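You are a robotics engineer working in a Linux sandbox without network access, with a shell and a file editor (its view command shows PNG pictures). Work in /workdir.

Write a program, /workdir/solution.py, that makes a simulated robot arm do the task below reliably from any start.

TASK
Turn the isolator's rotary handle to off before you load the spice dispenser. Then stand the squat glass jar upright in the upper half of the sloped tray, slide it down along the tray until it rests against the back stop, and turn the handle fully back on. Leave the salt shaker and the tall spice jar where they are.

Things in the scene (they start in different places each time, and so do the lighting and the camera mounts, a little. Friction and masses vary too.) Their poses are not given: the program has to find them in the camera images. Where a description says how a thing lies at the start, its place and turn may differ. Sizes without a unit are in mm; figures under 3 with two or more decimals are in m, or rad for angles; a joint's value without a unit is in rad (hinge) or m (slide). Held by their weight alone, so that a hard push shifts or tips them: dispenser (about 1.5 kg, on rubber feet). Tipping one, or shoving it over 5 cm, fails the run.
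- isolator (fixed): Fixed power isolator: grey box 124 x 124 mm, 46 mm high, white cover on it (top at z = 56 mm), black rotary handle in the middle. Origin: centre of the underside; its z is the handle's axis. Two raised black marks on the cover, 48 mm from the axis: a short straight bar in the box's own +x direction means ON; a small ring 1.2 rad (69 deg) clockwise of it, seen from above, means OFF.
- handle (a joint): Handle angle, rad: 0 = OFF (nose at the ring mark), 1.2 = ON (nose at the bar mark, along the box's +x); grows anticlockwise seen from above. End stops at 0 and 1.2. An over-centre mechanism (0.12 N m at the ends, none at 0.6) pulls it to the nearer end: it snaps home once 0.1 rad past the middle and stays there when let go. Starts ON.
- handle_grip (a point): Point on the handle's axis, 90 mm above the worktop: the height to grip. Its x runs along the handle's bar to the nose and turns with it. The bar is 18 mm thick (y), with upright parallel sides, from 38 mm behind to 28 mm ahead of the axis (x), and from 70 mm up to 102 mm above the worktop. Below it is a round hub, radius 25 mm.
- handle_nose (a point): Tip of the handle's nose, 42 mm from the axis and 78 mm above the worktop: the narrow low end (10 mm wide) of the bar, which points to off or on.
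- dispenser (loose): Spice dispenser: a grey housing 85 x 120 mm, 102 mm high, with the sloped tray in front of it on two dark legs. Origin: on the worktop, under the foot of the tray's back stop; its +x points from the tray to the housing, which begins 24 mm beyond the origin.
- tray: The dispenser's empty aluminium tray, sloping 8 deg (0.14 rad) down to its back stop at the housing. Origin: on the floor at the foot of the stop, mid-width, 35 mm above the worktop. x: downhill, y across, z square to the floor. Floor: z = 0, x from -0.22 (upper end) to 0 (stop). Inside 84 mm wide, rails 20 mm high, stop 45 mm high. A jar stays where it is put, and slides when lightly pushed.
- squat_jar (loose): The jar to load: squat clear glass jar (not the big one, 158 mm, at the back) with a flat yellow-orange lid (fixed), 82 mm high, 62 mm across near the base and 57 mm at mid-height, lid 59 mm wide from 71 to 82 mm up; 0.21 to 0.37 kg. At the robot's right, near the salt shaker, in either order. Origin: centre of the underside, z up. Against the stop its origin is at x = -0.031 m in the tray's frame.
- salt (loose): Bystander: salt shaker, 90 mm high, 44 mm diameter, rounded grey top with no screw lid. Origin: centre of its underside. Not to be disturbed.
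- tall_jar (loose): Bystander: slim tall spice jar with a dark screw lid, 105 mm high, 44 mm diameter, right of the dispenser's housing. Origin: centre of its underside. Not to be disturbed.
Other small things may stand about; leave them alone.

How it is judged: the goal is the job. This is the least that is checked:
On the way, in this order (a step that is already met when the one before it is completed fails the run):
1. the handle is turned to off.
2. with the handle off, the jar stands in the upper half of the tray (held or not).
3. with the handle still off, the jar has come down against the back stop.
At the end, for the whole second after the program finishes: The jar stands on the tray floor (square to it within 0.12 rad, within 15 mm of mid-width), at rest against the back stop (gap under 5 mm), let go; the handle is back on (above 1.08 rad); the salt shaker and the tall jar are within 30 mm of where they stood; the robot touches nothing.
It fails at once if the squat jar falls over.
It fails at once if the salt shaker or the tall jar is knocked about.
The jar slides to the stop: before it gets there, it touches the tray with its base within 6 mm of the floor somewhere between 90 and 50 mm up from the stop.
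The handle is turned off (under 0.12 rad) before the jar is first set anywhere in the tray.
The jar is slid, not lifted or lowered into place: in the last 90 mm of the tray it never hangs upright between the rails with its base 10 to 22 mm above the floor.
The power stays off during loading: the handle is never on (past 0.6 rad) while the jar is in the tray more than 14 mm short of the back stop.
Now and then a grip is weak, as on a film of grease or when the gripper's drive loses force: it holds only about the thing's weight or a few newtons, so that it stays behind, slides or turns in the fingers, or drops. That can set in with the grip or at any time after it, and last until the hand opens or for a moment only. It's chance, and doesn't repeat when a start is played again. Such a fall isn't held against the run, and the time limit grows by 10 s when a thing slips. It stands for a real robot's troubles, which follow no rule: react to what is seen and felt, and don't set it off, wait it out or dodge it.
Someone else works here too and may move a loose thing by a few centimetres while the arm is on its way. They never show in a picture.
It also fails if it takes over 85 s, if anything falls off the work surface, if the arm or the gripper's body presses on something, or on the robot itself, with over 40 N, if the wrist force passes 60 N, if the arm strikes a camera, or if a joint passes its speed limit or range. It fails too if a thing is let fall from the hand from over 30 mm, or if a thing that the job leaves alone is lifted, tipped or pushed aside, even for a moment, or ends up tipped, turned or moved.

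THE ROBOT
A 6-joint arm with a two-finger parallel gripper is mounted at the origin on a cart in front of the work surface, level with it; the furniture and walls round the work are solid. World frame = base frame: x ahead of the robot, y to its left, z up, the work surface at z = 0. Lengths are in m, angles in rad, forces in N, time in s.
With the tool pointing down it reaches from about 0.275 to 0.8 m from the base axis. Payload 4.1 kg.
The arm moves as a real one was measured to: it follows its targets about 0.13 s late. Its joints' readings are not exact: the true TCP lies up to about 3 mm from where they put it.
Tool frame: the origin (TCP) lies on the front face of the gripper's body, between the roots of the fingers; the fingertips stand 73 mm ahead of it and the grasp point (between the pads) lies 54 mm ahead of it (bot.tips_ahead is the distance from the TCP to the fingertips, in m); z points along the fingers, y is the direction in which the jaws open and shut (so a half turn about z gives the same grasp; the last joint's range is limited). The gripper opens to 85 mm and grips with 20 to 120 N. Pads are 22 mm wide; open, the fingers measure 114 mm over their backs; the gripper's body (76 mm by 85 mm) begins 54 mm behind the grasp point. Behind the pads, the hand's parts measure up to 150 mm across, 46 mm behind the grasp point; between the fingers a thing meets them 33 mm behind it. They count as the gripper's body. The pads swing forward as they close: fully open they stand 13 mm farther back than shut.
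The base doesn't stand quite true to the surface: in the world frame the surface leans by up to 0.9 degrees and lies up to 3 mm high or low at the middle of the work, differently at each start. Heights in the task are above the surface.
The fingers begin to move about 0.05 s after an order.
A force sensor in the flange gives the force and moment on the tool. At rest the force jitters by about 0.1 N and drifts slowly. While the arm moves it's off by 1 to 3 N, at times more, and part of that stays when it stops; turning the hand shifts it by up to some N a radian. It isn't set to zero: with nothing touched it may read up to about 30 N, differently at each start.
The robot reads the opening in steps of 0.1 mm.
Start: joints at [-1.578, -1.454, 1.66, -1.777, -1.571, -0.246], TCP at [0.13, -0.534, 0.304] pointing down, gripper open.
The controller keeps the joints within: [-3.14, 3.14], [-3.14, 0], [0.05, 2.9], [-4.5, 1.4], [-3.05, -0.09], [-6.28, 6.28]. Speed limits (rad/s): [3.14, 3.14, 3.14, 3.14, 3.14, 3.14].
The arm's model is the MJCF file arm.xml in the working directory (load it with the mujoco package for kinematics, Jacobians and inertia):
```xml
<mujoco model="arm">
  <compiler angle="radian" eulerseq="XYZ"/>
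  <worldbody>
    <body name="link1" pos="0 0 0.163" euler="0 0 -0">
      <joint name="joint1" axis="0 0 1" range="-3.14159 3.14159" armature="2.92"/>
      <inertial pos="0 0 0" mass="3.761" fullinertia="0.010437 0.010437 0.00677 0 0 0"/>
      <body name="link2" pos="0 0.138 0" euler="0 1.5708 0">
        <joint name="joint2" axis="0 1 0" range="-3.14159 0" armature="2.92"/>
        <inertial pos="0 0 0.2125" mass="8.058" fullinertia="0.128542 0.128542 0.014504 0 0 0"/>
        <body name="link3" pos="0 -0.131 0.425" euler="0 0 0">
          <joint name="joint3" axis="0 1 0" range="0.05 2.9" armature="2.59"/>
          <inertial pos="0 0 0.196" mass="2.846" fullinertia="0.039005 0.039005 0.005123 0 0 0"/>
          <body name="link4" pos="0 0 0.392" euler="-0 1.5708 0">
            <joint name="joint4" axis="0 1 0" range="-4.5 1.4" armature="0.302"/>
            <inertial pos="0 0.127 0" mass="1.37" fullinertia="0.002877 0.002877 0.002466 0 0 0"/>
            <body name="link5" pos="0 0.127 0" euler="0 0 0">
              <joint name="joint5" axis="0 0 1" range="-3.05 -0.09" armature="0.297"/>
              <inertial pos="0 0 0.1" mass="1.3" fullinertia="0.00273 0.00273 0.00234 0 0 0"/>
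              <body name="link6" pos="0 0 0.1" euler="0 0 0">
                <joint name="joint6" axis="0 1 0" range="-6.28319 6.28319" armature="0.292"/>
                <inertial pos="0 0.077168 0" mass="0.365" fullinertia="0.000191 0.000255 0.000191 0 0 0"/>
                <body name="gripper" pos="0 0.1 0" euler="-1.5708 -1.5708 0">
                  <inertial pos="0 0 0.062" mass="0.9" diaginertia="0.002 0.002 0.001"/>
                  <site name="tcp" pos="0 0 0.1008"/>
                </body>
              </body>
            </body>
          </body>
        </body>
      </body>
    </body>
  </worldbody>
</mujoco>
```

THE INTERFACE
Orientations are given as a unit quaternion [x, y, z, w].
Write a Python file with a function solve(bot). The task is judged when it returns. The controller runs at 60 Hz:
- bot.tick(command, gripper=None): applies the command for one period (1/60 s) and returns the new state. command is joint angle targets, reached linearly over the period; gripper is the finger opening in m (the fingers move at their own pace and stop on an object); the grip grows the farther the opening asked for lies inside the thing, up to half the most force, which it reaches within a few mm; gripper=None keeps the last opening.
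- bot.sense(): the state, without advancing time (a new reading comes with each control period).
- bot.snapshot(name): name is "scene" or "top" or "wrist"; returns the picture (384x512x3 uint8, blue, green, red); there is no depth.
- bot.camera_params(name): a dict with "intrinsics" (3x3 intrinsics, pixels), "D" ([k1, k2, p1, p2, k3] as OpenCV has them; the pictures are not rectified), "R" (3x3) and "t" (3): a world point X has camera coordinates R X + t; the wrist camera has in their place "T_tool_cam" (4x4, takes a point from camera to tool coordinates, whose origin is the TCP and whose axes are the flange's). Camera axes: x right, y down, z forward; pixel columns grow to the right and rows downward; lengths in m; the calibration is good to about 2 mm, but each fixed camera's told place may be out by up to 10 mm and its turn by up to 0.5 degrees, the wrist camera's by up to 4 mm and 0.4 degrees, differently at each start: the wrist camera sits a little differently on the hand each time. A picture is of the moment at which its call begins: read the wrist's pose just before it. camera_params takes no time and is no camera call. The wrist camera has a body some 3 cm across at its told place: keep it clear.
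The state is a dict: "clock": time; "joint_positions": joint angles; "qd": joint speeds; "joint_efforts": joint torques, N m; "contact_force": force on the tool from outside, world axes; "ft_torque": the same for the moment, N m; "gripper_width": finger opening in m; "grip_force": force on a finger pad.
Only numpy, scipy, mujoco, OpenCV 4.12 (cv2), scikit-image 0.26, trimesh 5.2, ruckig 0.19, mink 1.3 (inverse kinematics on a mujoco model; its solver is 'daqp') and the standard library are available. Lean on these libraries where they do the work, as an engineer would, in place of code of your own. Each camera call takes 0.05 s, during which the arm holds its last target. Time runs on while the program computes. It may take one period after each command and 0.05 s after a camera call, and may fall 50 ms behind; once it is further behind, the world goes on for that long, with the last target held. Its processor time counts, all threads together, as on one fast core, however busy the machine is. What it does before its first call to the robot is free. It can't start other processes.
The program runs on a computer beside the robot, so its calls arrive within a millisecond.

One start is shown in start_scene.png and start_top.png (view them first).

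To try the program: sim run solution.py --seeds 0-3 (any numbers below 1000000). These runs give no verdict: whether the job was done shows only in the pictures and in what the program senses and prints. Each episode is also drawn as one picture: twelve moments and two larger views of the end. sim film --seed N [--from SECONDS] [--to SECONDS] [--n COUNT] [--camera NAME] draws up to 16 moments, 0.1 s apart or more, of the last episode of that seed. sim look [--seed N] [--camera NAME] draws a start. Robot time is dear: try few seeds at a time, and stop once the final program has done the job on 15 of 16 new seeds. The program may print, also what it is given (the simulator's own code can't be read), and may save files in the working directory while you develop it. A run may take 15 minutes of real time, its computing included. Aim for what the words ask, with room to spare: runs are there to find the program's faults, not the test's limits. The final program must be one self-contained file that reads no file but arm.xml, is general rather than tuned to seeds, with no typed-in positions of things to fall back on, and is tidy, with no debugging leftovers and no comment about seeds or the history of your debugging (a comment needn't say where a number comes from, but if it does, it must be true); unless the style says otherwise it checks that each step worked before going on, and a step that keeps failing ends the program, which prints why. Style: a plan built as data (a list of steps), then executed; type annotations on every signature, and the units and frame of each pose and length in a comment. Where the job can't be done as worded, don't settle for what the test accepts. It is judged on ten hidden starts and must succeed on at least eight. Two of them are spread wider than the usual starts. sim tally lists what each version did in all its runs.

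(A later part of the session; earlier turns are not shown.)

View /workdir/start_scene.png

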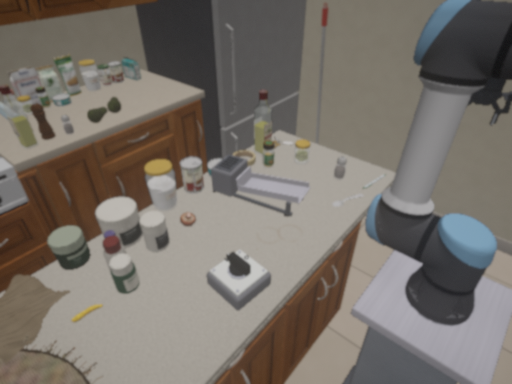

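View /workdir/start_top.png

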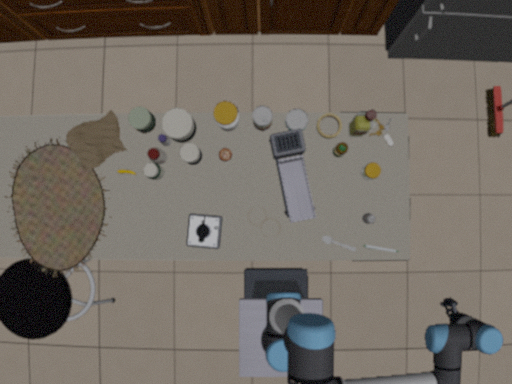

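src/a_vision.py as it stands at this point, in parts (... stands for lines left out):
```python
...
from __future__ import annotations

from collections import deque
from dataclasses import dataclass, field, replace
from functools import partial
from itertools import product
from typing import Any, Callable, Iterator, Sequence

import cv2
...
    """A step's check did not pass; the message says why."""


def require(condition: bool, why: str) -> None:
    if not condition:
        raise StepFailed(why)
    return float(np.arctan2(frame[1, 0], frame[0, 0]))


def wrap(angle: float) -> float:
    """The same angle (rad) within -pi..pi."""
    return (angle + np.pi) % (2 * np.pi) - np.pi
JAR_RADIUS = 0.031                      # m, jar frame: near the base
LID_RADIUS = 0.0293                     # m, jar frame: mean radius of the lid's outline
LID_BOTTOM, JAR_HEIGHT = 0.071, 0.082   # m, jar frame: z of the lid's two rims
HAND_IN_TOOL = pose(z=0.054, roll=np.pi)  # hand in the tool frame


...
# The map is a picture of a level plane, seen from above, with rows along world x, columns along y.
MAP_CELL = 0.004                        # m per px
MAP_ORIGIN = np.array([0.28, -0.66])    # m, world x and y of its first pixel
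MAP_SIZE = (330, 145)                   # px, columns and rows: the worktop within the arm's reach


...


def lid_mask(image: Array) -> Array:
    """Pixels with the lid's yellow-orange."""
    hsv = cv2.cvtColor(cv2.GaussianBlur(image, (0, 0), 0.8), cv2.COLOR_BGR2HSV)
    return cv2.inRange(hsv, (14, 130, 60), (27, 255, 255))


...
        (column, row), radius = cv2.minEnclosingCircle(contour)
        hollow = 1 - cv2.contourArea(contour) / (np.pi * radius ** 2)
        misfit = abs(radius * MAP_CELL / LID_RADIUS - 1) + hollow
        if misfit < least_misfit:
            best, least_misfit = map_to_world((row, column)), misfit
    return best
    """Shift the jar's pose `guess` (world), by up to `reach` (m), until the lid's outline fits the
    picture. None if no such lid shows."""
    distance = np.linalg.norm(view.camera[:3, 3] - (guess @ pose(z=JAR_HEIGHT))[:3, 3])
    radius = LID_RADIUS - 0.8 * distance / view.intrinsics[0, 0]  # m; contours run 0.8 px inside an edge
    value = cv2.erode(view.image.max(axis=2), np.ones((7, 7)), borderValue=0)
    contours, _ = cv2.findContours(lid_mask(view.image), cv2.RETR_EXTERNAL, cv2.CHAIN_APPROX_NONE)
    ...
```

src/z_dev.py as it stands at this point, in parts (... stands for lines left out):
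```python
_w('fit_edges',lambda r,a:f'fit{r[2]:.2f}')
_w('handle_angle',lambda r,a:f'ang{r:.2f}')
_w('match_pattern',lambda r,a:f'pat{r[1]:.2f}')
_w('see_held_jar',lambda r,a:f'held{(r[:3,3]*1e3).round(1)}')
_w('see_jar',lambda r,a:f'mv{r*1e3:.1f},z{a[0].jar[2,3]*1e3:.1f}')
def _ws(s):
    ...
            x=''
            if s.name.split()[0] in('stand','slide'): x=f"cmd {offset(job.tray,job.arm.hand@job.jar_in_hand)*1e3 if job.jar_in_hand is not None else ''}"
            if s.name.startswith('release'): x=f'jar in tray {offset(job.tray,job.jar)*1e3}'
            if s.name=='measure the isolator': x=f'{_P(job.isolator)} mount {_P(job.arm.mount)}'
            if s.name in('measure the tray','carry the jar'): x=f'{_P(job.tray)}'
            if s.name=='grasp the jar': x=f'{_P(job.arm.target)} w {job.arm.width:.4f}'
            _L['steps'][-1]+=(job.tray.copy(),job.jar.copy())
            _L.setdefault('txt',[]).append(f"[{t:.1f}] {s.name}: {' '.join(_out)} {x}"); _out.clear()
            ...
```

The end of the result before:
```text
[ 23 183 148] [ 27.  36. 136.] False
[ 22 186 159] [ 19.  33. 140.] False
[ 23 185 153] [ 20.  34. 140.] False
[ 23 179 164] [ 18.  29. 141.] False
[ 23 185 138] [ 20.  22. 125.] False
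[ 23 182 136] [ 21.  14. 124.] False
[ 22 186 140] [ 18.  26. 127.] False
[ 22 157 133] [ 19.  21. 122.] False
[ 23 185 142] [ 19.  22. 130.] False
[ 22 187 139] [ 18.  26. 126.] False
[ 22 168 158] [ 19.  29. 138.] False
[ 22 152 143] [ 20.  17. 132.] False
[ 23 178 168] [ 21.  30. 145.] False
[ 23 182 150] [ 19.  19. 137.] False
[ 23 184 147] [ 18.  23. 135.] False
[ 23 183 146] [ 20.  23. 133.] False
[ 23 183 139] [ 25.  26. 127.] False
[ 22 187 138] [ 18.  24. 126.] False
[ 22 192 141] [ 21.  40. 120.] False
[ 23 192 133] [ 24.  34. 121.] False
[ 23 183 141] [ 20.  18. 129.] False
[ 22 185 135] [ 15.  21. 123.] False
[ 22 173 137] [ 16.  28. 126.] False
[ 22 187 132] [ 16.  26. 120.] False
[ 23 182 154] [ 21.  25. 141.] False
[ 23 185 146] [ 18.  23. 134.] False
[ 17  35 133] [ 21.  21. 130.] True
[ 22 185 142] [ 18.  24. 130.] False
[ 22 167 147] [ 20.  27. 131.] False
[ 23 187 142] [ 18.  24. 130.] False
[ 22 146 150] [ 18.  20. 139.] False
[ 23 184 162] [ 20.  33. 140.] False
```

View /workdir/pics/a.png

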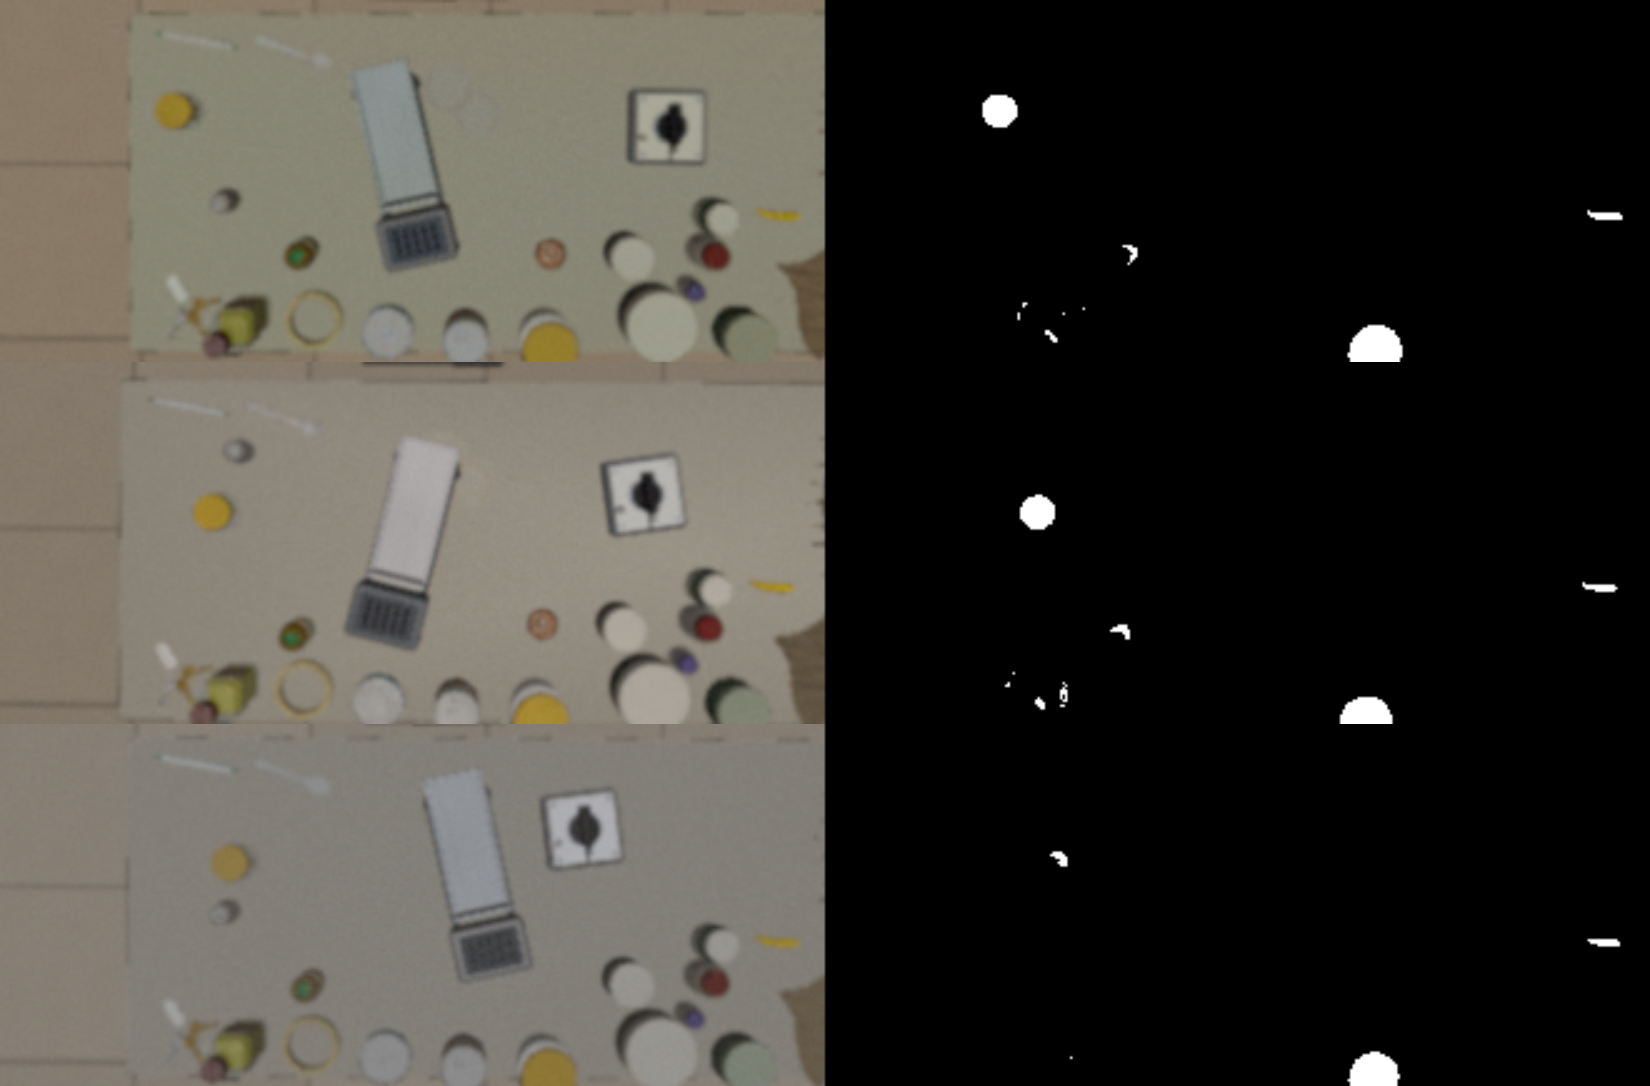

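```bash
cd /workdir; python - <<'E'
s=open('src/a_vision.py').read()
def rep(a,b):
    global s
    assert a in s,a; s=s.replace(a,b)
rep('''    """Pixels with the lid's yellow-orange."""''','''    """Pixels of the lid's yellow-orange hue that are clearly more colourful than the background."""''')
rep("    return cv2.inRange(hsv, (14, 130, 60), (27, 255, 255))","    background = min(int(np.median(hsv[..., 1][hsv[..., 2] > 70])), 55)\n    return cv2.inRange(hsv, (14, background + 55, 60), (27, 255, 255))")
rep("        if misfit < least_misfit:","        if misfit < least_misfit and np.linalg.norm(map_to_world((row, column))) < ARM_REACH:")
rep("HAND_IN_TOOL =","ARM_REACH = 0.8                         # m, from the world's z axis\nHAND_IN_TOOL =")
open('src/a_vision.py','w').write(s)
E
python t3.py | tail -n +26
```

View /workdir/pics/a.png

```text
[0.592  0.268  0.6283] 0.92 [ 0.6667  0.0463 -0.1047] 0.84 0.67 [ 0.4977 -0.2994]
[0.444  0.276  0.1047] 0.91 [0.5698 0.1074 0.2094] 0.89 0.67 [ 0.5016 -0.2927]
[0.54   0.332  0.2094] 0.86 [ 0.5547  0.0023 -0.1047] 0.89 0.68 [ 0.5562 -0.362 ]
[ 0.456   0.364  -0.2094] 0.89 [0.575 0.072 0.   ] 0.9 0.68 [ 0.6343 -0.3126]
[ 0.488   0.248  -0.3142] 0.89 [0.5747 0.0457 0.1047] 0.86 0.7 [ 0.56  -0.302]
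[ 0.48    0.28   -0.5236] 0.91 [ 0.6058 -0.0754 -0.2094] 0.85 0.69 [ 0.519  -0.1914]
[0.516  0.456  0.2094] 0.84 [ 0.5987  0.0543 -0.1047] 0.88 0.62 [ 0.4654 -0.2141]
[ 0.404   0.328  -0.3142] 0.89 [0.531 0.    0.   ] 0.89 0.69 [ 0.4728 -0.2803]
[ 0.5     0.244  -0.2094] 0.91 [ 0.5978  0.0166 -0.2094] 0.89 0.66 [ 0.4564 -0.1865]
[ 0.476   0.388  -0.1047] 0.86 [ 0.6347  0.0023 -0.1047] 0.86 0.68 [ 0.4764 -0.198 ]
[0.492  0.344  0.1047] 0.88 [ 0.5427 -0.0297 -0.1047] 0.87 0.67 [ 0.456  -0.2135]
[ 0.548   0.384  -0.5236] 0.88 [ 0.6587  0.1063 -0.1047] 0.82 0.67 [ 0.61   -0.3273]
[ 0.52    0.324  -0.3142] 0.9 [0.5547 0.0017 0.1047] 0.89 0.69 [ 0.5515 -0.3902]
[0.42   0.2    0.1047] 0.91 [ 0.6418  0.0126 -0.2094] 0.89 0.63 [ 0.4884 -0.3464]
[ 0.456   0.396  -0.6283] 0.87 [ 0.5458 -0.0354 -0.2094] 0.88 0.66 [ 0.55  -0.366]
[np.float64(3.0), np.float64(0.9), np.float64(-0.2), np.float64(1.2)] [-31.0339   0.5184   2.5747]
[np.float64(4.4), np.float64(4.4), np.float64(3.7), np.float64(5.1)] [-31.9908   1.0332   2.8931]
[np.float64(-0.1), np.float64(-3.1), np.float64(-2.6), np.float64(-3.4)] [-30.912   -0.4033   1.6111]
[np.float64(0.9), np.float64(-0.5), np.float64(-1.5), np.float64(-0.0)] [-30.7545   0.4843   1.896 ]
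[np.float64(5.6), np.float64(4.2), np.float64(2.1), np.float64(4.4)] [-30.9406   0.2725   2.5946]
[np.float64(6.3), np.float64(4.0), np.float64(4.4), np.float64(2.7)] [-29.8797  -0.8475   2.2364]
[np.float64(0.3), np.float64(-0.2), np.float64(-1.4), np.float64(-0.5)] [-30.9414   0.341    1.3796]
[np.float64(5.1), np.float64(3.4), np.float64(2.4), np.float64(3.7)] [-30.8338  -0.1613   2.4199]
```

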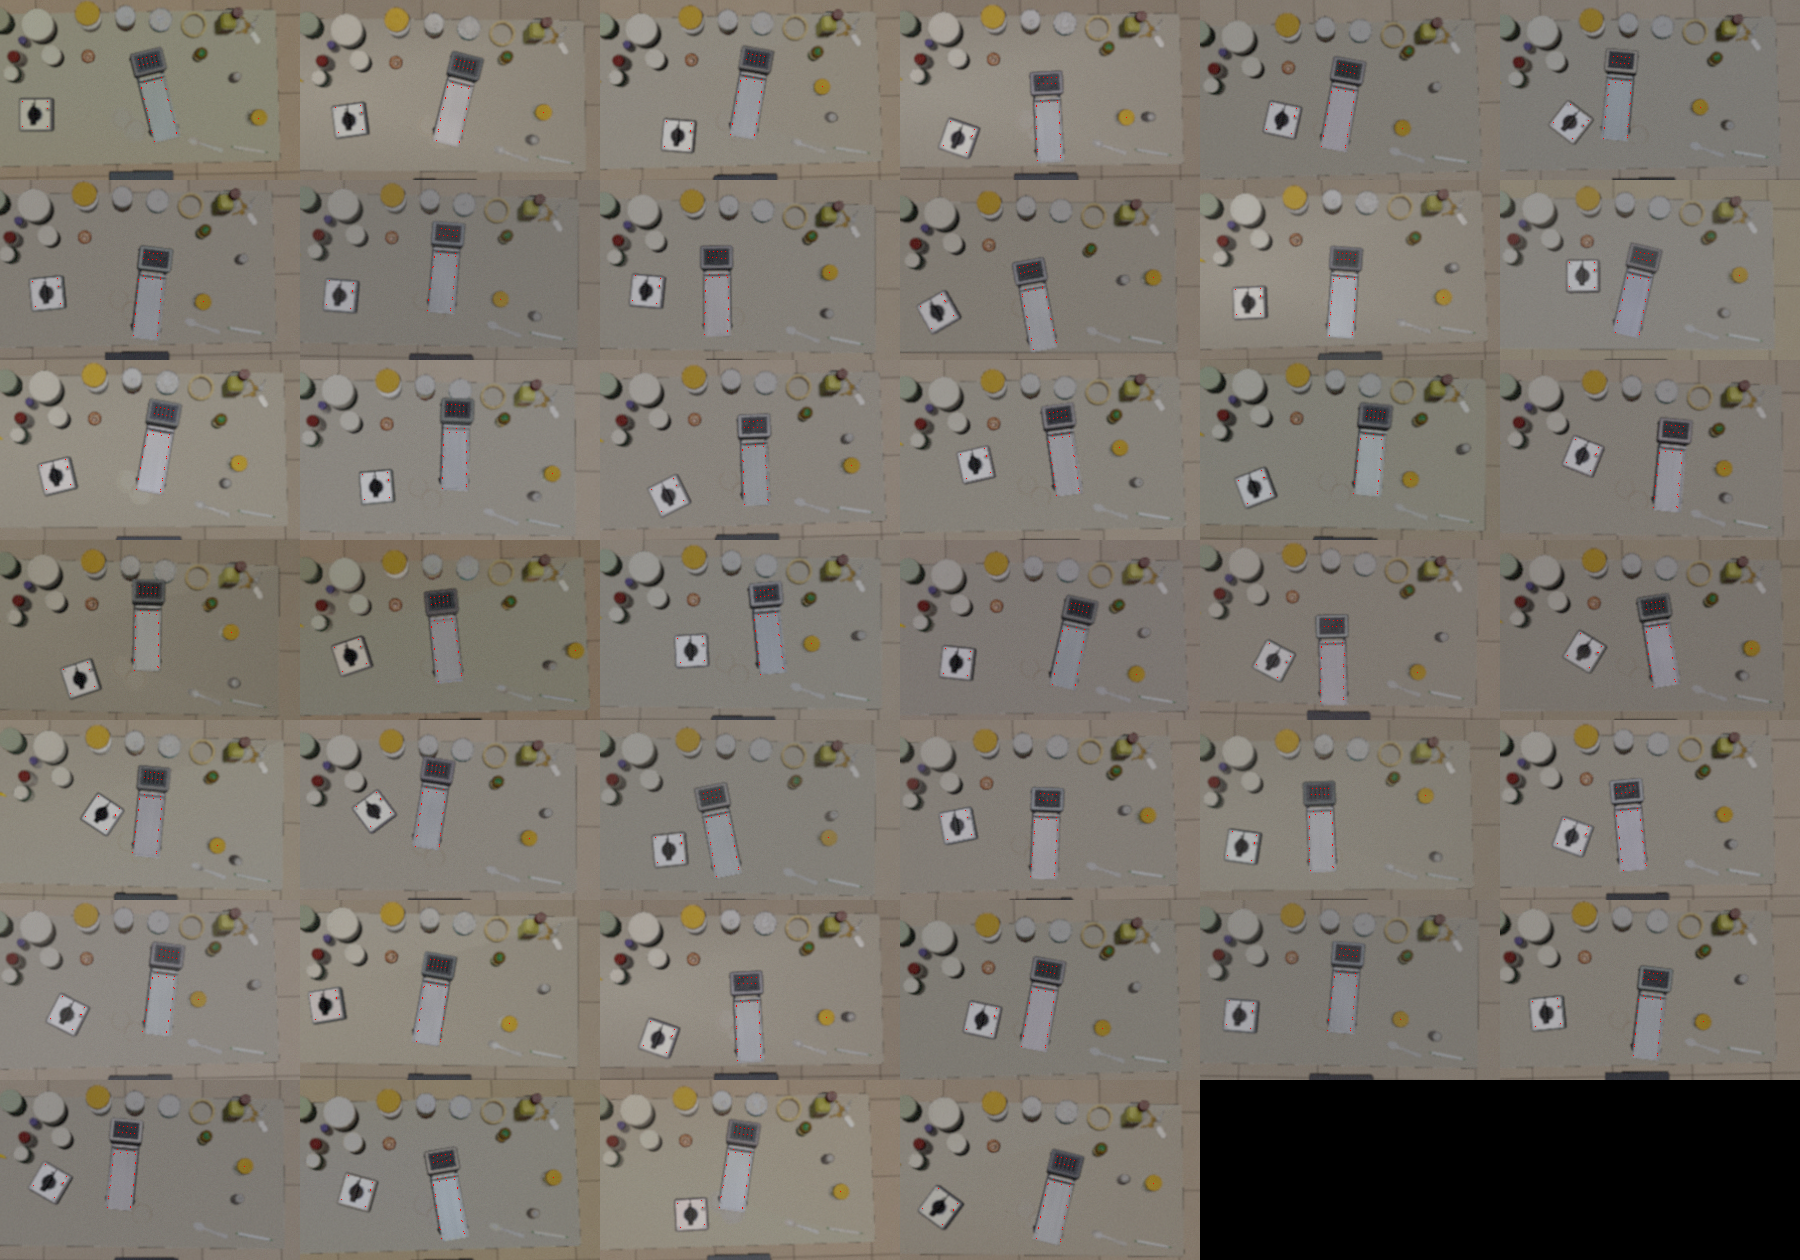

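```bash
cd /workdir; python - <<'E'
def rep(a,b):
    global s
    assert a in s,a; s=s.replace(a,b)
s=open('src/a_vision.py').read()
rep("LID_RADIUS - 0.8 * distance / view.intrinsics[0, 0]  # m; contours run 0.8 px inside an edge","LID_RADIUS - 0.5 * distance / view.intrinsics[0, 0]  # m; a contour runs 0.5 px inside its edge")
rep("(330, 145)","(330, 155)")
rep('''def wrap(angle''','''def offset(frame: Array, thing: Array) -> Array:
    """Origin (m) of the pose `thing` in `frame`, both given in the same parent."""
    return (np.linalg.inv(frame) @ thing)[:3, 3]


def level(frame: Array, z: float) -> Array:
    """An upright pose (world) at height `z` (m) with the place and heading of `frame` (world)."""
    return pose(frame[0, 3], frame[1, 3], z, yaw_of(frame))


def wrap(angle''')
open('src/a_vision.py','w').write(s)

s=open('src/b_arm.py').read()
rep('''def straight_path(start: Array, end: Array, speed: float) -> Iterator[Array]:
    """Poses (world), one per period, on a straight line at up to `speed` (m/s)."""
    shift = end[:3, 3] - start[:3, 3]
''','''def arc(start: Array, end: Array, bow: float, share: float) -> Array:
    """The point (m, world) a `share` of the way between two poses (world), bowed to the left by `bow` (m)."""
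    shift = end[:3, 3] - start[:3, 3]
    left = np.array([-shift[1], shift[0], 0]) / max(np.linalg.norm(shift[:2]), 1e-6)
    return start[:3, 3] + share * shift + bow * np.sin(np.pi * share) * left


def path(start: Array, end: Array, speed: float, bow: float = 0.0) -> Iterator[Array]:
    """Poses (world), one per period, at up to `speed` (m/s); straight unless given a `bow` (m)."""
    shift = end[:3, 3] - start[:3, 3]
''')
rep("max(np.linalg.norm(shift), 0.15 * np.linalg.norm(turn), 1e-5)  # m; 1 rad counts as 0.15 m","max(np.linalg.norm([*shift, 2 * bow]), 0.15 * np.linalg.norm(turn), 1e-5)  # m; 1 rad as 0.15 m")
rep("step[:3, 3] += shift * travelled / length","step[:3, 3] = arc(start, end, bow, travelled / length)")
rep('''watch: Callable[[], None] | None = None) -> None:
        """Go straight to `goal`''','''watch: Callable[[], None] | None = None,
             bow: float = 0.0) -> None:
        """Follow a `path` to `goal`''')
rep("straight_path(self.target, goal, speed)","path(self.target, goal, speed, bow)")
rep("straight_path(","path(")
rep("        passed = []\n","        passed = [self.target]\n")
rep('''    def rise_to(''','''    def comply(self, goals: Iterable[Array]) -> None:
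        """Command `goals`, one per period, giving way to any force beyond a light touch."""
        give = np.zeros(3)  # m, world
        for goal in goals:
            give += COMPLIANCE * PERIOD * (self.force - np.clip(self.force, -2.0, 2.0))
            self.tick(pose(*give) @ goal)
            require(np.linalg.norm(self.force) < 35, "the hand meets too much resistance")

    def close_gently(self, widest: float, narrowest: float) -> None:
        """Close slowly between two openings (m), letting the hand centre itself on what it meets."""
        def holding_still(goal: Array) -> Iterator[Array]:
            for self.opening in np.r_[[widest] * 8, np.linspace(widest, narrowest, 32), [narrowest] * 16]:
                yield goal

        self.wait(0.1)
        self.zero_force()
        self.comply(holding_still(self.target))

    def touch_down(self, goal: Array, speed: float) -> bool:
        """Creep towards `goal`, down the fingers, at `speed` (m/s) until something bears on the hand."""
        self.wait(0.1)
        self.zero_force()
        for step in path(self.target, goal, speed):
            self.tick(step)
            if self.force @ goal[:3, 2] > TOUCH_FORCE:
                self.tick(self.hand)
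                return True
        return False

    def rise_to(''')
rep("BUMP_FORCE =","COMPLIANCE = 3e-4       # m/s per N: how fast the hand gives way\nTOUCH_FORCE = 3.5       # N: a held thing has been set down\nBUMP_FORCE =")
rep("        self.target = self.forward(self.joints)                 # last commanded\n","        self.target = self.forward(self.joints)                 # last commanded\n        self.home = self.target                                 # out of the top camera's way\n")
open('src/b_arm.py','w').write(s)
s=open('src/a_vision.py').read(); rep("Callable, Iterator","Callable, Iterable, Iterator"); open('src/a_vision.py','w').write(s)
E
cat > src/c_job.py <<'E'


# ---------------------------------------------------------------- the job

TRAVEL_Z = 0.21         # m, world height of the grasp point between places
HANDLE_LOOK_Z = 0.15    # m, isolator frame: grasp point while the handle is looked at
HANDLE_GRIP_Z = 0.095   # m, isolator frame: grasp point on the handle, fingertips clear of the hub
HANDLE_HOME = 0.09      # rad: the handle counts as at an end stop within this
JAR_GRIP_Z = 0.060      # m, jar frame: grasp point, with the pads on both the lid and the glass
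JAR_SQUEEZE = 0.050     # m, finger opening asked for around the jar
JAR_HELD = 0.054        # m, finger opening below which the jar cannot be between the pads
JAR_WEIGHT = 2.8        # N, the middle of its range
CARRY_Z = 0.115         # m, world height of the carried jar's base: above the bystanders and the rails
STAND_X = -0.155        # m, tray frame: where the jar is stood, well inside the upper half
FLOOR_PRESS = 4.5       # N: the jar's weight and a little more, kept on the floor while it slides
STOP_PRESS = 4.0        # N: rise in the drag that means the jar has met the stop
MAX_GAP = 0.003         # m, between the jar and the stop, as seen


@dataclass
class Job:
    """What is known so far."""
    arm: Arm
    isolator: Array = field(default_factory=pose)   # world
    tray: Array = field(default_factory=pose)       # world
    jar: Array = field(default_factory=pose)        # world, as last seen or carried
    picked_from: Array = field(default_factory=pose)  # world: where the jar stood when it was grasped
    jar_in_hand: Array | None = None                # hand frame, from grasp to release
    jar_in_tray: bool = False                       # it stands on the tray's floor
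    clutter: Array = field(default_factory=lambda: np.zeros((0, 3)))  # rows of x, y (m, world), weight


def survey(job: Job) -> None:
    """Find everything roughly in the top camera."""
    view = job.arm.look("top")
    job.isolator, score = match_pattern(view, isolator_pattern, np.array([0, 0, 0.06]), 0.1)
    require(score > 0.6, "the isolator is not in sight")
    dispenser, score = match_pattern(view, dispenser_pattern, np.array([-0.055, 0, 0.085]), 0.19)
    require(score > 0.6, "the dispenser is not in sight")
    job.tray = dispenser @ TRAY_IN_DISPENSER
    spot_jar(job, view)


def spot_jar(job: Job, view: View) -> None:
    """Note the jar's rough place in a top view, and whatever else stands out from the worktop."""
    lid = spot_lid(view)
    require(lid is not None, "the squat jar's lid is not in sight from above")
    job.jar = pose(*lid)
    contrast = contrast_map(view, 0.05)
    cells = np.argwhere(np.abs(contrast) > 0.13)
    weights = np.where(contrast[tuple(cells.T)] < 0, 1.0, 0.2)  # upright things show shaded sides
    clutter = np.c_[map_to_world(cells), weights]
    job.clutter = clutter[np.linalg.norm(clutter[:, :2] - lid, axis=1) > 0.048]


# ---------------------------------------------------------------- steps at the isolator

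def over_handle(job: Job, angle: float, z: float) -> Array:
    """Hand pose (world) at height `z` (m, isolator frame), with the jaws across the bar at `angle` (rad)."""
    facing_back = abs(wrap(yaw_of(job.isolator) - HANDLE_ON / 2)) > 1.9
    return job.isolator @ pose(z=z, yaw=angle - HANDLE_ON + np.pi * facing_back)


def measure_isolator(job: Job) -> None:
    """Fit the isolator's pose and the wrist camera's mount to views from three sides."""
    arm, views, guesses = job.arm, [], []
    arm.rise_to(TRAVEL_Z)
    for angle, z in ((-0.4, TRAVEL_Z), (0.4, HANDLE_LOOK_Z), (HANDLE_ON, HANDLE_LOOK_Z)):
        arm.swing(over_handle(job, angle, z))
        views.append(arm.look())
        quarter_turns = [job.isolator @ pose(yaw=turn * np.pi / 2) for turn in range(1 if guesses else 4)]
        job.isolator = search_edges(views[-1], ISOLATOR_EDGES, quarter_turns, 0.034, 0.12)
        guesses.append(job.isolator)
    isolator, mount, share = fit_edges(views, ISOLATOR_EDGES, guesses, calibrate=True)
    require(share > 0.75, "the isolator's marks are not where they should be")
    job.isolator, arm.mount = isolator, mount


def read_handle(job: Job) -> float:
    """Look at the isolator from where the hand is; returns the handle angle (rad)."""
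    view = job.arm.look()
    guess = search_edges(view, ISOLATOR_EDGES, [job.isolator], 0.006, 0.0)
    isolator, _, share = fit_edges([view], ISOLATOR_EDGES, [guess])
    require(share > 0.5, "the isolator's marks are not in sight")
    return handle_angle(view, isolator)


def twist(job: Job, start: float, end: float) -> None:
    """Take the bar at angle `start`, turn it to `end` (rad) and let go."""
    arm = job.arm
    arm.opening = 0.05
    arm.move(over_handle(job, start, HANDLE_GRIP_Z), 0.12)
    try:
        arm.close_gently(0.027, 0.015)
        require(0.013 < arm.width < 0.03, "the fingers missed the handle's bar")
        gripped = arm.target
        arm.comply(gripped @ pose(yaw=turn) for (turn,) in profile([0.0], [end - start], 0.9, 2.5))
        arm.settle()
    finally:
        arm.set_fingers(0.04)


def turn_handle(job: Job, goal: float) -> None:
    """Turn the handle to the end stop at `goal` (rad), let go and see that it stays there."""
    arm, other_end = job.arm, HANDLE_ON + HANDLE_OFF - goal
    arm.opening = OPEN
    if np.linalg.norm(offset(job.isolator, arm.target)[:2]) > 0.02:
        arm.rise_to(TRAVEL_Z)
        arm.swing(over_handle(job, other_end, TRAVEL_Z))
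    arm.rise_to(HANDLE_LOOK_Z - 0.005)
    arm.move(over_handle(job, other_end, HANDLE_LOOK_Z))
    angle = read_handle(job)
    if abs(angle - goal) > HANDLE_HOME:
        start = other_end if abs(angle - other_end) < 0.15 else angle
        arm.move(over_handle(job, start, HANDLE_LOOK_Z))
        twist(job, start, goal + 0.02 * np.sign(other_end - goal))
        arm.opening = OPEN
        arm.rise_to(HANDLE_LOOK_Z)
        angle = read_handle(job)
    require(abs(angle - goal) <= HANDLE_HOME, f"the handle stands at {angle:.2f} rad, not at {goal:.2f}")


# ---------------------------------------------------------------- seeing the tray and the jar

def measure_tray(job: Job) -> None:
    """Fit the tray's pose to views from the side and from above."""
    arm, views, guesses = job.arm, [], []
    arm.rise_to(TRAVEL_Z)
    for x, yaw in ((-0.05, -1.2), (-0.07, 0.0)):  # m and rad, tray frame
        arm.swing(level(job.tray @ pose(x, yaw=yaw), TRAVEL_Z))
        views.append(arm.look())
        job.tray = search_edges(views[-1], TRAY_EDGES, [job.tray], 0.044, 0.14)
        guesses.append(job.tray)
    tray, _, share = fit_edges(views, TRAY_EDGES, guesses)
    require(share > 0.65, "the tray's edges are not where they should be")
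    job.tray = tray


def see_tray(job: Job, view: View) -> None:
    """Refit the tray, which may have been moved, in a view where the jar hides part of it."""
    centres = transform(job.jar, np.array([[0, 0, z] for z in (0.01, 0.04, 0.075)]))
    view = replace(view, blockers=np.vstack([view.blockers, np.c_[centres, [0.037] * 3]]))
    tray, _, share = fit_edges([view], TRAY_EDGES, [job.tray])
    if share < 0.85:
        guess = search_edges(view, TRAY_EDGES, [job.tray], 0.05, 0.2)
        tray, _, share = max((tray, None, share), fit_edges([view], TRAY_EDGES, [guess]), key=lambda fit: fit[2])
    require(share > 0.55, "the tray's edges are not where they should be")
    job.tray = tray


def see_jar(job: Job, view: View, reach: float) -> float:
    """Refit the standing jar, up to `reach` (m) from where it was; returns how far it is from there (m)."""
    support = job.tray if job.jar_in_tray else pose()
    jar = fit_lid(view, support @ pose(*offset(support, job.jar)[:2]), reach)
    require(jar is not None, "the jar does not stand upright where it was")
    moved = np.linalg.norm(offset(job.jar, jar)[:2])
    job.jar = jar
    x, y, z = offset(job.tray, jar)
    job.jar_in_tray = -TRAY_LENGTH < x < 0 and abs(y) < 0.016 and abs(z) < 0.012
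    return float(moved)


def see_held_jar(job: Job, view: View) -> bool:
    """Refit the jar's pose in the hand; returns whether it has slipped since the last look."""
    hand = job.arm.hand
    jar = fit_lid(view, hand @ job.jar_in_hand, 0.05)
    require(jar is not None, "the jar is not in the hand")
    slip = offset(hand @ job.jar_in_hand, jar)  # m, jar frame
    job.jar, job.jar_in_hand = jar, np.linalg.inv(hand) @ jar
    return bool(np.linalg.norm(slip[:2]) > 0.0025 or abs(slip[2]) > 0.004)


def feel_held_jar(job: Job) -> None:
    """Keep track of the held jar, and fail as soon as the fingers close past it."""
    job.jar = job.arm.hand @ job.jar_in_hand
    require(job.arm.width > JAR_HELD, "the jar has left the fingers")


# ---------------------------------------------------------------- keeping clear of other things

def grasp_yaw(job: Job) -> float:
    """Heading (rad, world) of the hand that keeps the open fingers farthest from the jar's neighbours."""
    rails = np.array([(x, y, 0) for x in np.arange(-TRAY_LENGTH, 0, 0.002) for y in (-0.046, 0.046)])
    clutter = np.vstack([job.clutter, np.c_[transform(job.tray, rails)[:, :2], np.ones(len(rails))]])

    def crowding(yaw: float) -> float:
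        x, y = ((clutter[:, :2] - job.jar[:2, 3]) @ pose(yaw=yaw)[:2, :2]).T
        clearance = np.hypot(np.maximum(np.abs(x) - 0.02, 0), np.maximum(np.abs(y) - 0.07, 0))  # m
        return float(clutter[:, 2] @ np.maximum(1 - clearance / 0.04, 0) ** 2)

    turns = np.linspace(-np.pi / 2, np.pi / 2, 25)
    return yaw_of(job.tray) + min(turns, key=lambda turn: crowding(yaw_of(job.tray) + turn) + 0.5 * abs(turn))


def carry_bow(job: Job, start: Array, end: Array) -> float:
    """The bow (m) that takes the jar round other things, not over them, between two poses (world)."""
    beside_tray = np.abs((job.clutter[:, :2] - job.tray[:2, 3]) @ job.tray[:2, 1]) > 0.08
    clutter = job.clutter[beside_tray]

    def crowding(bow: float) -> float:
        route = np.array([arc(start, end, bow, share)[:2] for share in np.linspace(0, 1, 25)])
        clearance = np.linalg.norm(clutter[:, None, :2] - route, axis=2).min(axis=1)  # m
        return float(clutter[:, 2] @ np.maximum(1 - clearance / 0.06, 0) ** 2)

    return min(np.linspace(-0.1, 0.1, 11), key=lambda bow: crowding(bow) + 20 * abs(bow))


# ---------------------------------------------------------------- steps with the jar

def over_jar(job: Job, z: float) -> Array:
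    """Hand pose (world) on the standing jar's axis at height `z` (m, jar frame)."""
    heading = job.tray if job.jar_in_tray else pose(yaw=grasp_yaw(job))
    return heading @ pose(*offset(heading, job.jar)) @ pose(z=z)


def holding_at(job: Job, jar: Array) -> Array:
    """Hand pose (world) that puts the held jar at the pose `jar` (world)."""
    return jar @ np.linalg.inv(job.jar_in_hand)


def set_down(job: Job, place: Array) -> None:
    """Lower the held jar onto the surface at `place` (world), which is right below it, until it stands."""
    arm = job.arm
    if offset(place, arm.target @ job.jar_in_hand)[2] > 0.012:
        with suppress(Bump):  # a jar that is sliding in the fingers gets there early
            arm.move(holding_at(job, place @ pose(z=0.009)), 0.12, partial(feel_held_jar, job))
        see_held_jar(job, arm.look())
    if not arm.touch_down(holding_at(job, place @ pose(z=-0.007)), 0.01):
        arm.settle()
        see_held_jar(job, arm.look())  # a weak grip lets the jar ride up, and passes on little force
        require(abs(offset(place, job.jar)[2]) < 0.005, "no surface was met under the jar")


def free_hand(job: Job) -> None:
    """Open the hand; a jar that still hangs in it is first put back where it was picked up."""
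    arm = job.arm
    if job.jar_in_hand is not None and not job.jar_in_tray and arm.width > JAR_HELD:
        arm.settle()
        see_held_jar(job, arm.look())
        place = level(job.picked_from, job.picked_from[2, 3])
        if np.linalg.norm(offset(place, job.jar)[:2]) > 0.02:
            for above in (job.jar, place):
                arm.move(holding_at(job, level(above, CARRY_Z)), 0.2, partial(feel_held_jar, job))
        set_down(job, place)
    job.jar_in_hand = None
    arm.opening = OPEN
    if arm.width < OPEN - 0.003:
        arm.set_fingers(OPEN)


def find_jar(job: Job) -> None:
    """Go above the jar and see where it stands, asking the top camera if it is not there."""
    arm = job.arm

    def look_from_above() -> None:
        arm.swing(level(over_jar(job, 0), TRAVEL_Z))
        see_jar(job, arm.look(), 0.15)

    arm.rise_to(TRAVEL_Z)
    try:
        look_from_above()
    except StepFailed:
        arm.swing(arm.home)
        spot_jar(job, arm.look("top"))
        job.jar_in_tray = False
        look_from_above()


def grasp_jar(job: Job) -> None:
    """Come down on the jar, following it if it has been moved, and close the fingers."""
    arm = job.arm
    for _ in range(4):
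        arm.move(over_jar(job, JAR_HEIGHT + 0.04))
        if see_jar(job, arm.look(), 0.08) < 0.004:
            break
    else:
        raise StepFailed("the jar does not stay put")
    arm.move(arm.target @ pose(*offset(arm.target, job.jar @ pose(z=JAR_GRIP_Z))), 0.08)
    moved = see_jar(job, arm.look(), 0.03)
    require(moved < 0.008, "the jar is not between the fingers")
    if moved > 0.002:
        arm.move(arm.target @ pose(*offset(arm.target, job.jar)[:2]), 0.05)
    arm.close_gently(0.066, JAR_SQUEEZE)
    require(JAR_HELD < arm.width < 0.066, "the fingers did not close on the jar")
    arm.force_zero = arm.force_zero - [0, 0, JAR_WEIGHT]  # as it will read with the jar hanging free
    job.jar_in_hand = pose(z=-JAR_GRIP_Z)
    see_held_jar(job, arm.look())
    job.picked_from = job.jar


def lift_jar(job: Job) -> None:
    """Raise the jar to carrying height, seeing low down and at the top that it comes along."""
    arm = job.arm
    for z, speed in ((job.jar[2, 3] + 0.015, 0.08), (CARRY_Z, 0.2)):  # m, world; m/s
        arm.move(holding_at(job, level(job.jar, z)), speed, partial(feel_held_jar, job))
        require(not see_held_jar(job, arm.look()), "the jar has slipped in the fingers")


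def carry_jar(job: Job) -> None:
    """Bring the jar above its place in the tray, square to the floor."""
    arm = job.arm

    def above_place() -> Array:
        place = job.tray @ pose(STAND_X)
        return holding_at(job, place @ pose(z=CARRY_Z - place[2, 3]))

    arm.move(above_place(), 0.2, partial(feel_held_jar, job), carry_bow(job, arm.target, above_place()))
    view = arm.look()
    see_held_jar(job, view)
    see_tray(job, view)
    if np.linalg.norm(offset(arm.target, above_place())[:2]) > 0.004:
        arm.move(above_place(), 0.15, partial(feel_held_jar, job))


def stand_jar(job: Job) -> None:
    """Stand the jar in the upper half of the tray."""
    set_down(job, job.tray @ pose(STAND_X))
    job.jar_in_tray = True
    see_held_jar(job, job.arm.look())
    drift = offset(pose(z=-JAR_GRIP_Z), job.jar_in_hand)  # m, hand frame
    require(np.linalg.norm(drift[:2]) < 0.006 and abs(drift[2]) < 0.009, "the jar sits badly in the fingers")


def slide_jar(job: Job) -> None:
    """Slide the held jar down the middle of the floor, pressing lightly on it, until the stop is felt."""
    arm = job.arm
    x, y, z = offset(job.tray, arm.target @ job.jar_in_hand)  # m, tray frame: the jar as commanded
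    lowest, speed = z - 0.005, 0.0                            # m, tray frame; m/s
    drags = deque([1.5] * 30, maxlen=90)                      # N, against the slide
    while x < -JAR_RADIUS + 0.007:
        drag, _, press = arm.force @ job.tray[:3, :3] * [-1, 1, 1]  # N, tray frame
        if drag > np.median(drags) + STOP_PRESS:
            break
        drags.append(drag)
        speed += np.clip((0.035 if x < -JAR_RADIUS - 0.01 else 0.007) - speed, -0.002, 0.002)
        x += speed * PERIOD
        y -= np.clip(y, -0.3 * speed * PERIOD, 0.3 * speed * PERIOD)
        z = max(z + COMPLIANCE * PERIOD * (press - FLOOR_PRESS), lowest)
        arm.tick(holding_at(job, job.tray @ pose(x, y, z)))
        feel_held_jar(job)
    arm.tick(arm.hand)
    arm.wait(0.2)
    require(x > -JAR_RADIUS - 0.05, "the jar stuck on its way down the tray")


def release_jar(job: Job) -> None:
    """Let go, and see from above that the jar stands against the stop."""
    free_hand(job)
    job.arm.rise_to(TRAVEL_Z - 0.02)
    view = job.arm.look()
    see_tray(job, view)
    see_jar(job, view, 0.15)
    require(job.jar_in_tray, "the jar does not stand on the tray's floor")
    gap = -JAR_RADIUS - offset(job.tray, job.jar)[0]  # m
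    require(gap < MAX_GAP, f"the jar stands {1e3 * gap:.1f} mm short of the stop")


def withdraw(job: Job) -> None:
    job.arm.rise_to(TRAVEL_Z)


# ---------------------------------------------------------------- the plan

@dataclass(frozen=True)
class Step:
    name: str
    run: Callable[[Job], None]      # raises StepFailed unless it has worked
    retry_from: str | None = None   # where to go on after a failure; by default the step itself
    outside_tray: bool = False      # left out once the jar stands in the tray
    attempts: int = 3


PLAN = [
    Step("survey", survey),
    Step("measure the isolator", measure_isolator),
    Step("switch off", partial(turn_handle, goal=HANDLE_OFF)),
    Step("measure the tray", measure_tray),
    Step("free the hand", free_hand),
    Step("find the jar", find_jar, attempts=2),
    Step("grasp the jar", grasp_jar, retry_from="free the hand"),
    Step("lift the jar", lift_jar, retry_from="free the hand", outside_tray=True, attempts=4),
    Step("carry the jar", carry_jar, retry_from="free the hand", outside_tray=True),
    Step("stand the jar", stand_jar, retry_from="free the hand", outside_tray=True),
    Step("slide the jar", slide_jar, retry_from="free the hand"),
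    Step("release the jar", release_jar, retry_from="free the hand"),
    Step("switch on", partial(turn_handle, goal=HANDLE_ON)),
    Step("withdraw", withdraw),
]


def execute(plan: Sequence[Step], job: Job) -> None:
    """Run the steps in order, retrying as each one says; one that keeps failing ends the program."""
    names = [step.name for step in plan]
    failures = dict.fromkeys(names, 0)
    index = 0
    while index < len(plan):
        step = plan[index]
        index += 1
        if step.outside_tray and job.jar_in_tray:
            continue
        try:
            step.run(job)
        except StepFailed as failure:
            failures[step.name] += 1
            print(f"{job.arm.state['clock']:.1f} s: '{step.name}' failed: {failure}")
            if failures[step.name] >= step.attempts:
                print(f"Giving up: '{step.name}' failed {step.attempts} times.")
                return
            index = names.index(step.retry_from or step.name)
    print(f"Done at {job.arm.state['clock']:.1f} s.")


def solve(bot: Any) -> None:
    execute(PLAN, Job(Arm(bot)))
E
python - <<'E'
def rep(a,b):
    global s
    assert a in s,a; s=s.replace(a,b)
s=open('src/a_vision.py').read()
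rep("def require(",'class Bump(StepFailed):\n    """The hand, or what it holds, met something on a free move and has backed off."""\n\n\ndef require(')
rep("from dataclasses","from contextlib import suppress\nfrom dataclasses")
open('src/a_vision.py','w').write(s)
s=open('src/b_arm.py').read(); rep('StepFailed("the hand bumped','Bump("the hand bumped'); open('src/b_arm.py','w').write(s)
s=open('src/z_dev.py').read(); rep("held{(r[:3,3]*1e3)","held{(a[0].jar_in_hand[:3,3]*1e3)"); open('src/z_dev.py','w').write(s)
E
sh mk.sh
cat > t5.py <<'E'
from t1 import fixed
import pickle,glob
from solution import *
ims=[]
for f in sorted(glob.glob('d/s*.pkl')):
    v=fixed(pickle.load(open(f,'rb'))['top'])
    class A: look=staticmethod(lambda n:v)
    j=Job(A); survey(j); im=cv2.resize(make_map(v,.05),None,fx=3,fy=3,interpolation=cv2.INTER_CUBIC)
    px=lambda p:tuple((((p[:2]-MAP_ORIGIN)/MAP_CELL*3+1)[::-1]).round().astype(int).tolist())
    for c in j.clutter: cv2.circle(im,px(c),0,(0,0,255) if c[2]>.5 else (255,0,0))
    H=over_jar(j,0); cv2.polylines(im,[np.array([px(p) for p in transform(H,np.array([(x,y,0) for x,y in((-.02,-.07),(.02,-.07),(.02,.07),(-.02,.07))]))])],True,(0,255,0))
    E=j.tray@pose(STAND_X); b=carry_bow(j,H,E); cv2.polylines(im,[np.array([px(arc(H,E,b,s)) for s in np.linspace(0,1,20)])],False,(255,255,0))
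    ims.append(im[:330,130:600][::-1,::-1])
cv2.imwrite('pics/a.png',cv2.resize(np.vstack([np.hstack(ims[i:i+4]) for i in range(0,32,4)]),None,fx=.75,fy=.75,interpolation=cv2.INTER_AREA))
E
python t5.py; sim run dev.py --seeds 5-9 | grep -v drawn
```

View /workdir/pics/a.png

```text
seed 5: ran (46.45 s, 0.7 s of it while the program computed)
  peaks (forces smoothed over 0.04 s; joint_speed as a share of its limit): {'wrist_N': 11.71, 'joint_speed': 0.47}
  printed:
    Done at 45.1 s.
    logs/939287.pkl ['[33.1] release the jar: fit0.90 mv1.4,z38.6 jar in tray [-30.8145  -0.1344   1.8199]']
seed 6: ran (45.41 s, 0.76 s of it while the program computed)
  peaks (forces smoothed over 0.04 s; joint_speed as a share of its limit): {'wrist_N': 12.14, 'joint_speed': 0.47}
  printed:
    Done at 44.1 s.
    logs/942555.pkl ['[31.9] release the jar: fit0.96 mv2.5,z41.5 jar in tray [-31.1184   0.3809   0.8645]']
seed 7: ran (44.72 s, 0.77 s of it while the program computed)
  peaks (forces smoothed over 0.04 s; joint_speed as a share of its limit): {'wrist_N': 11.16, 'joint_speed': 0.47}
  printed:
    Done at 43.3 s.
    logs/938405.pkl ['[31.6] release the jar: fit0.96 mv1.8,z38.6 jar in tray [-31.0693   0.3108   1.2436]']
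seed 8: ran (47.68 s, 0.62 s of it while the program computed)
  peaks (forces smoothed over 0.04 s; joint_speed as a share of its limit): {'wrist_N': 9.6, 'joint_speed': 0.47}; upsets: ['squat_jar was moved 16 mm at 18.2 s']
  printed:
    Done at 46.4 s.
    logs/939651.pkl ['[34.0] release the jar: fit0.96 mv0.7,z40.8 jar in tray [-30.3222  -1.1745   1.4422]']
seed 9: ran (47.39 s, 0.64 s of it while the program computed)
  peaks (forces smoothed over 0.04 s; joint_speed as a share of its limit): {'wrist_N': 8.2, 'joint_speed': 0.47}; upsets: ['squat_jar was moved 22 mm at 18.0 s']
  printed:
    Done at 46.0 s.
    logs/11879.pkl ['[34.1] release the jar: fit0.97 mv2.2,z39.8 jar in tray [-31.933   -0.2633   1.2368]']
5 run
```

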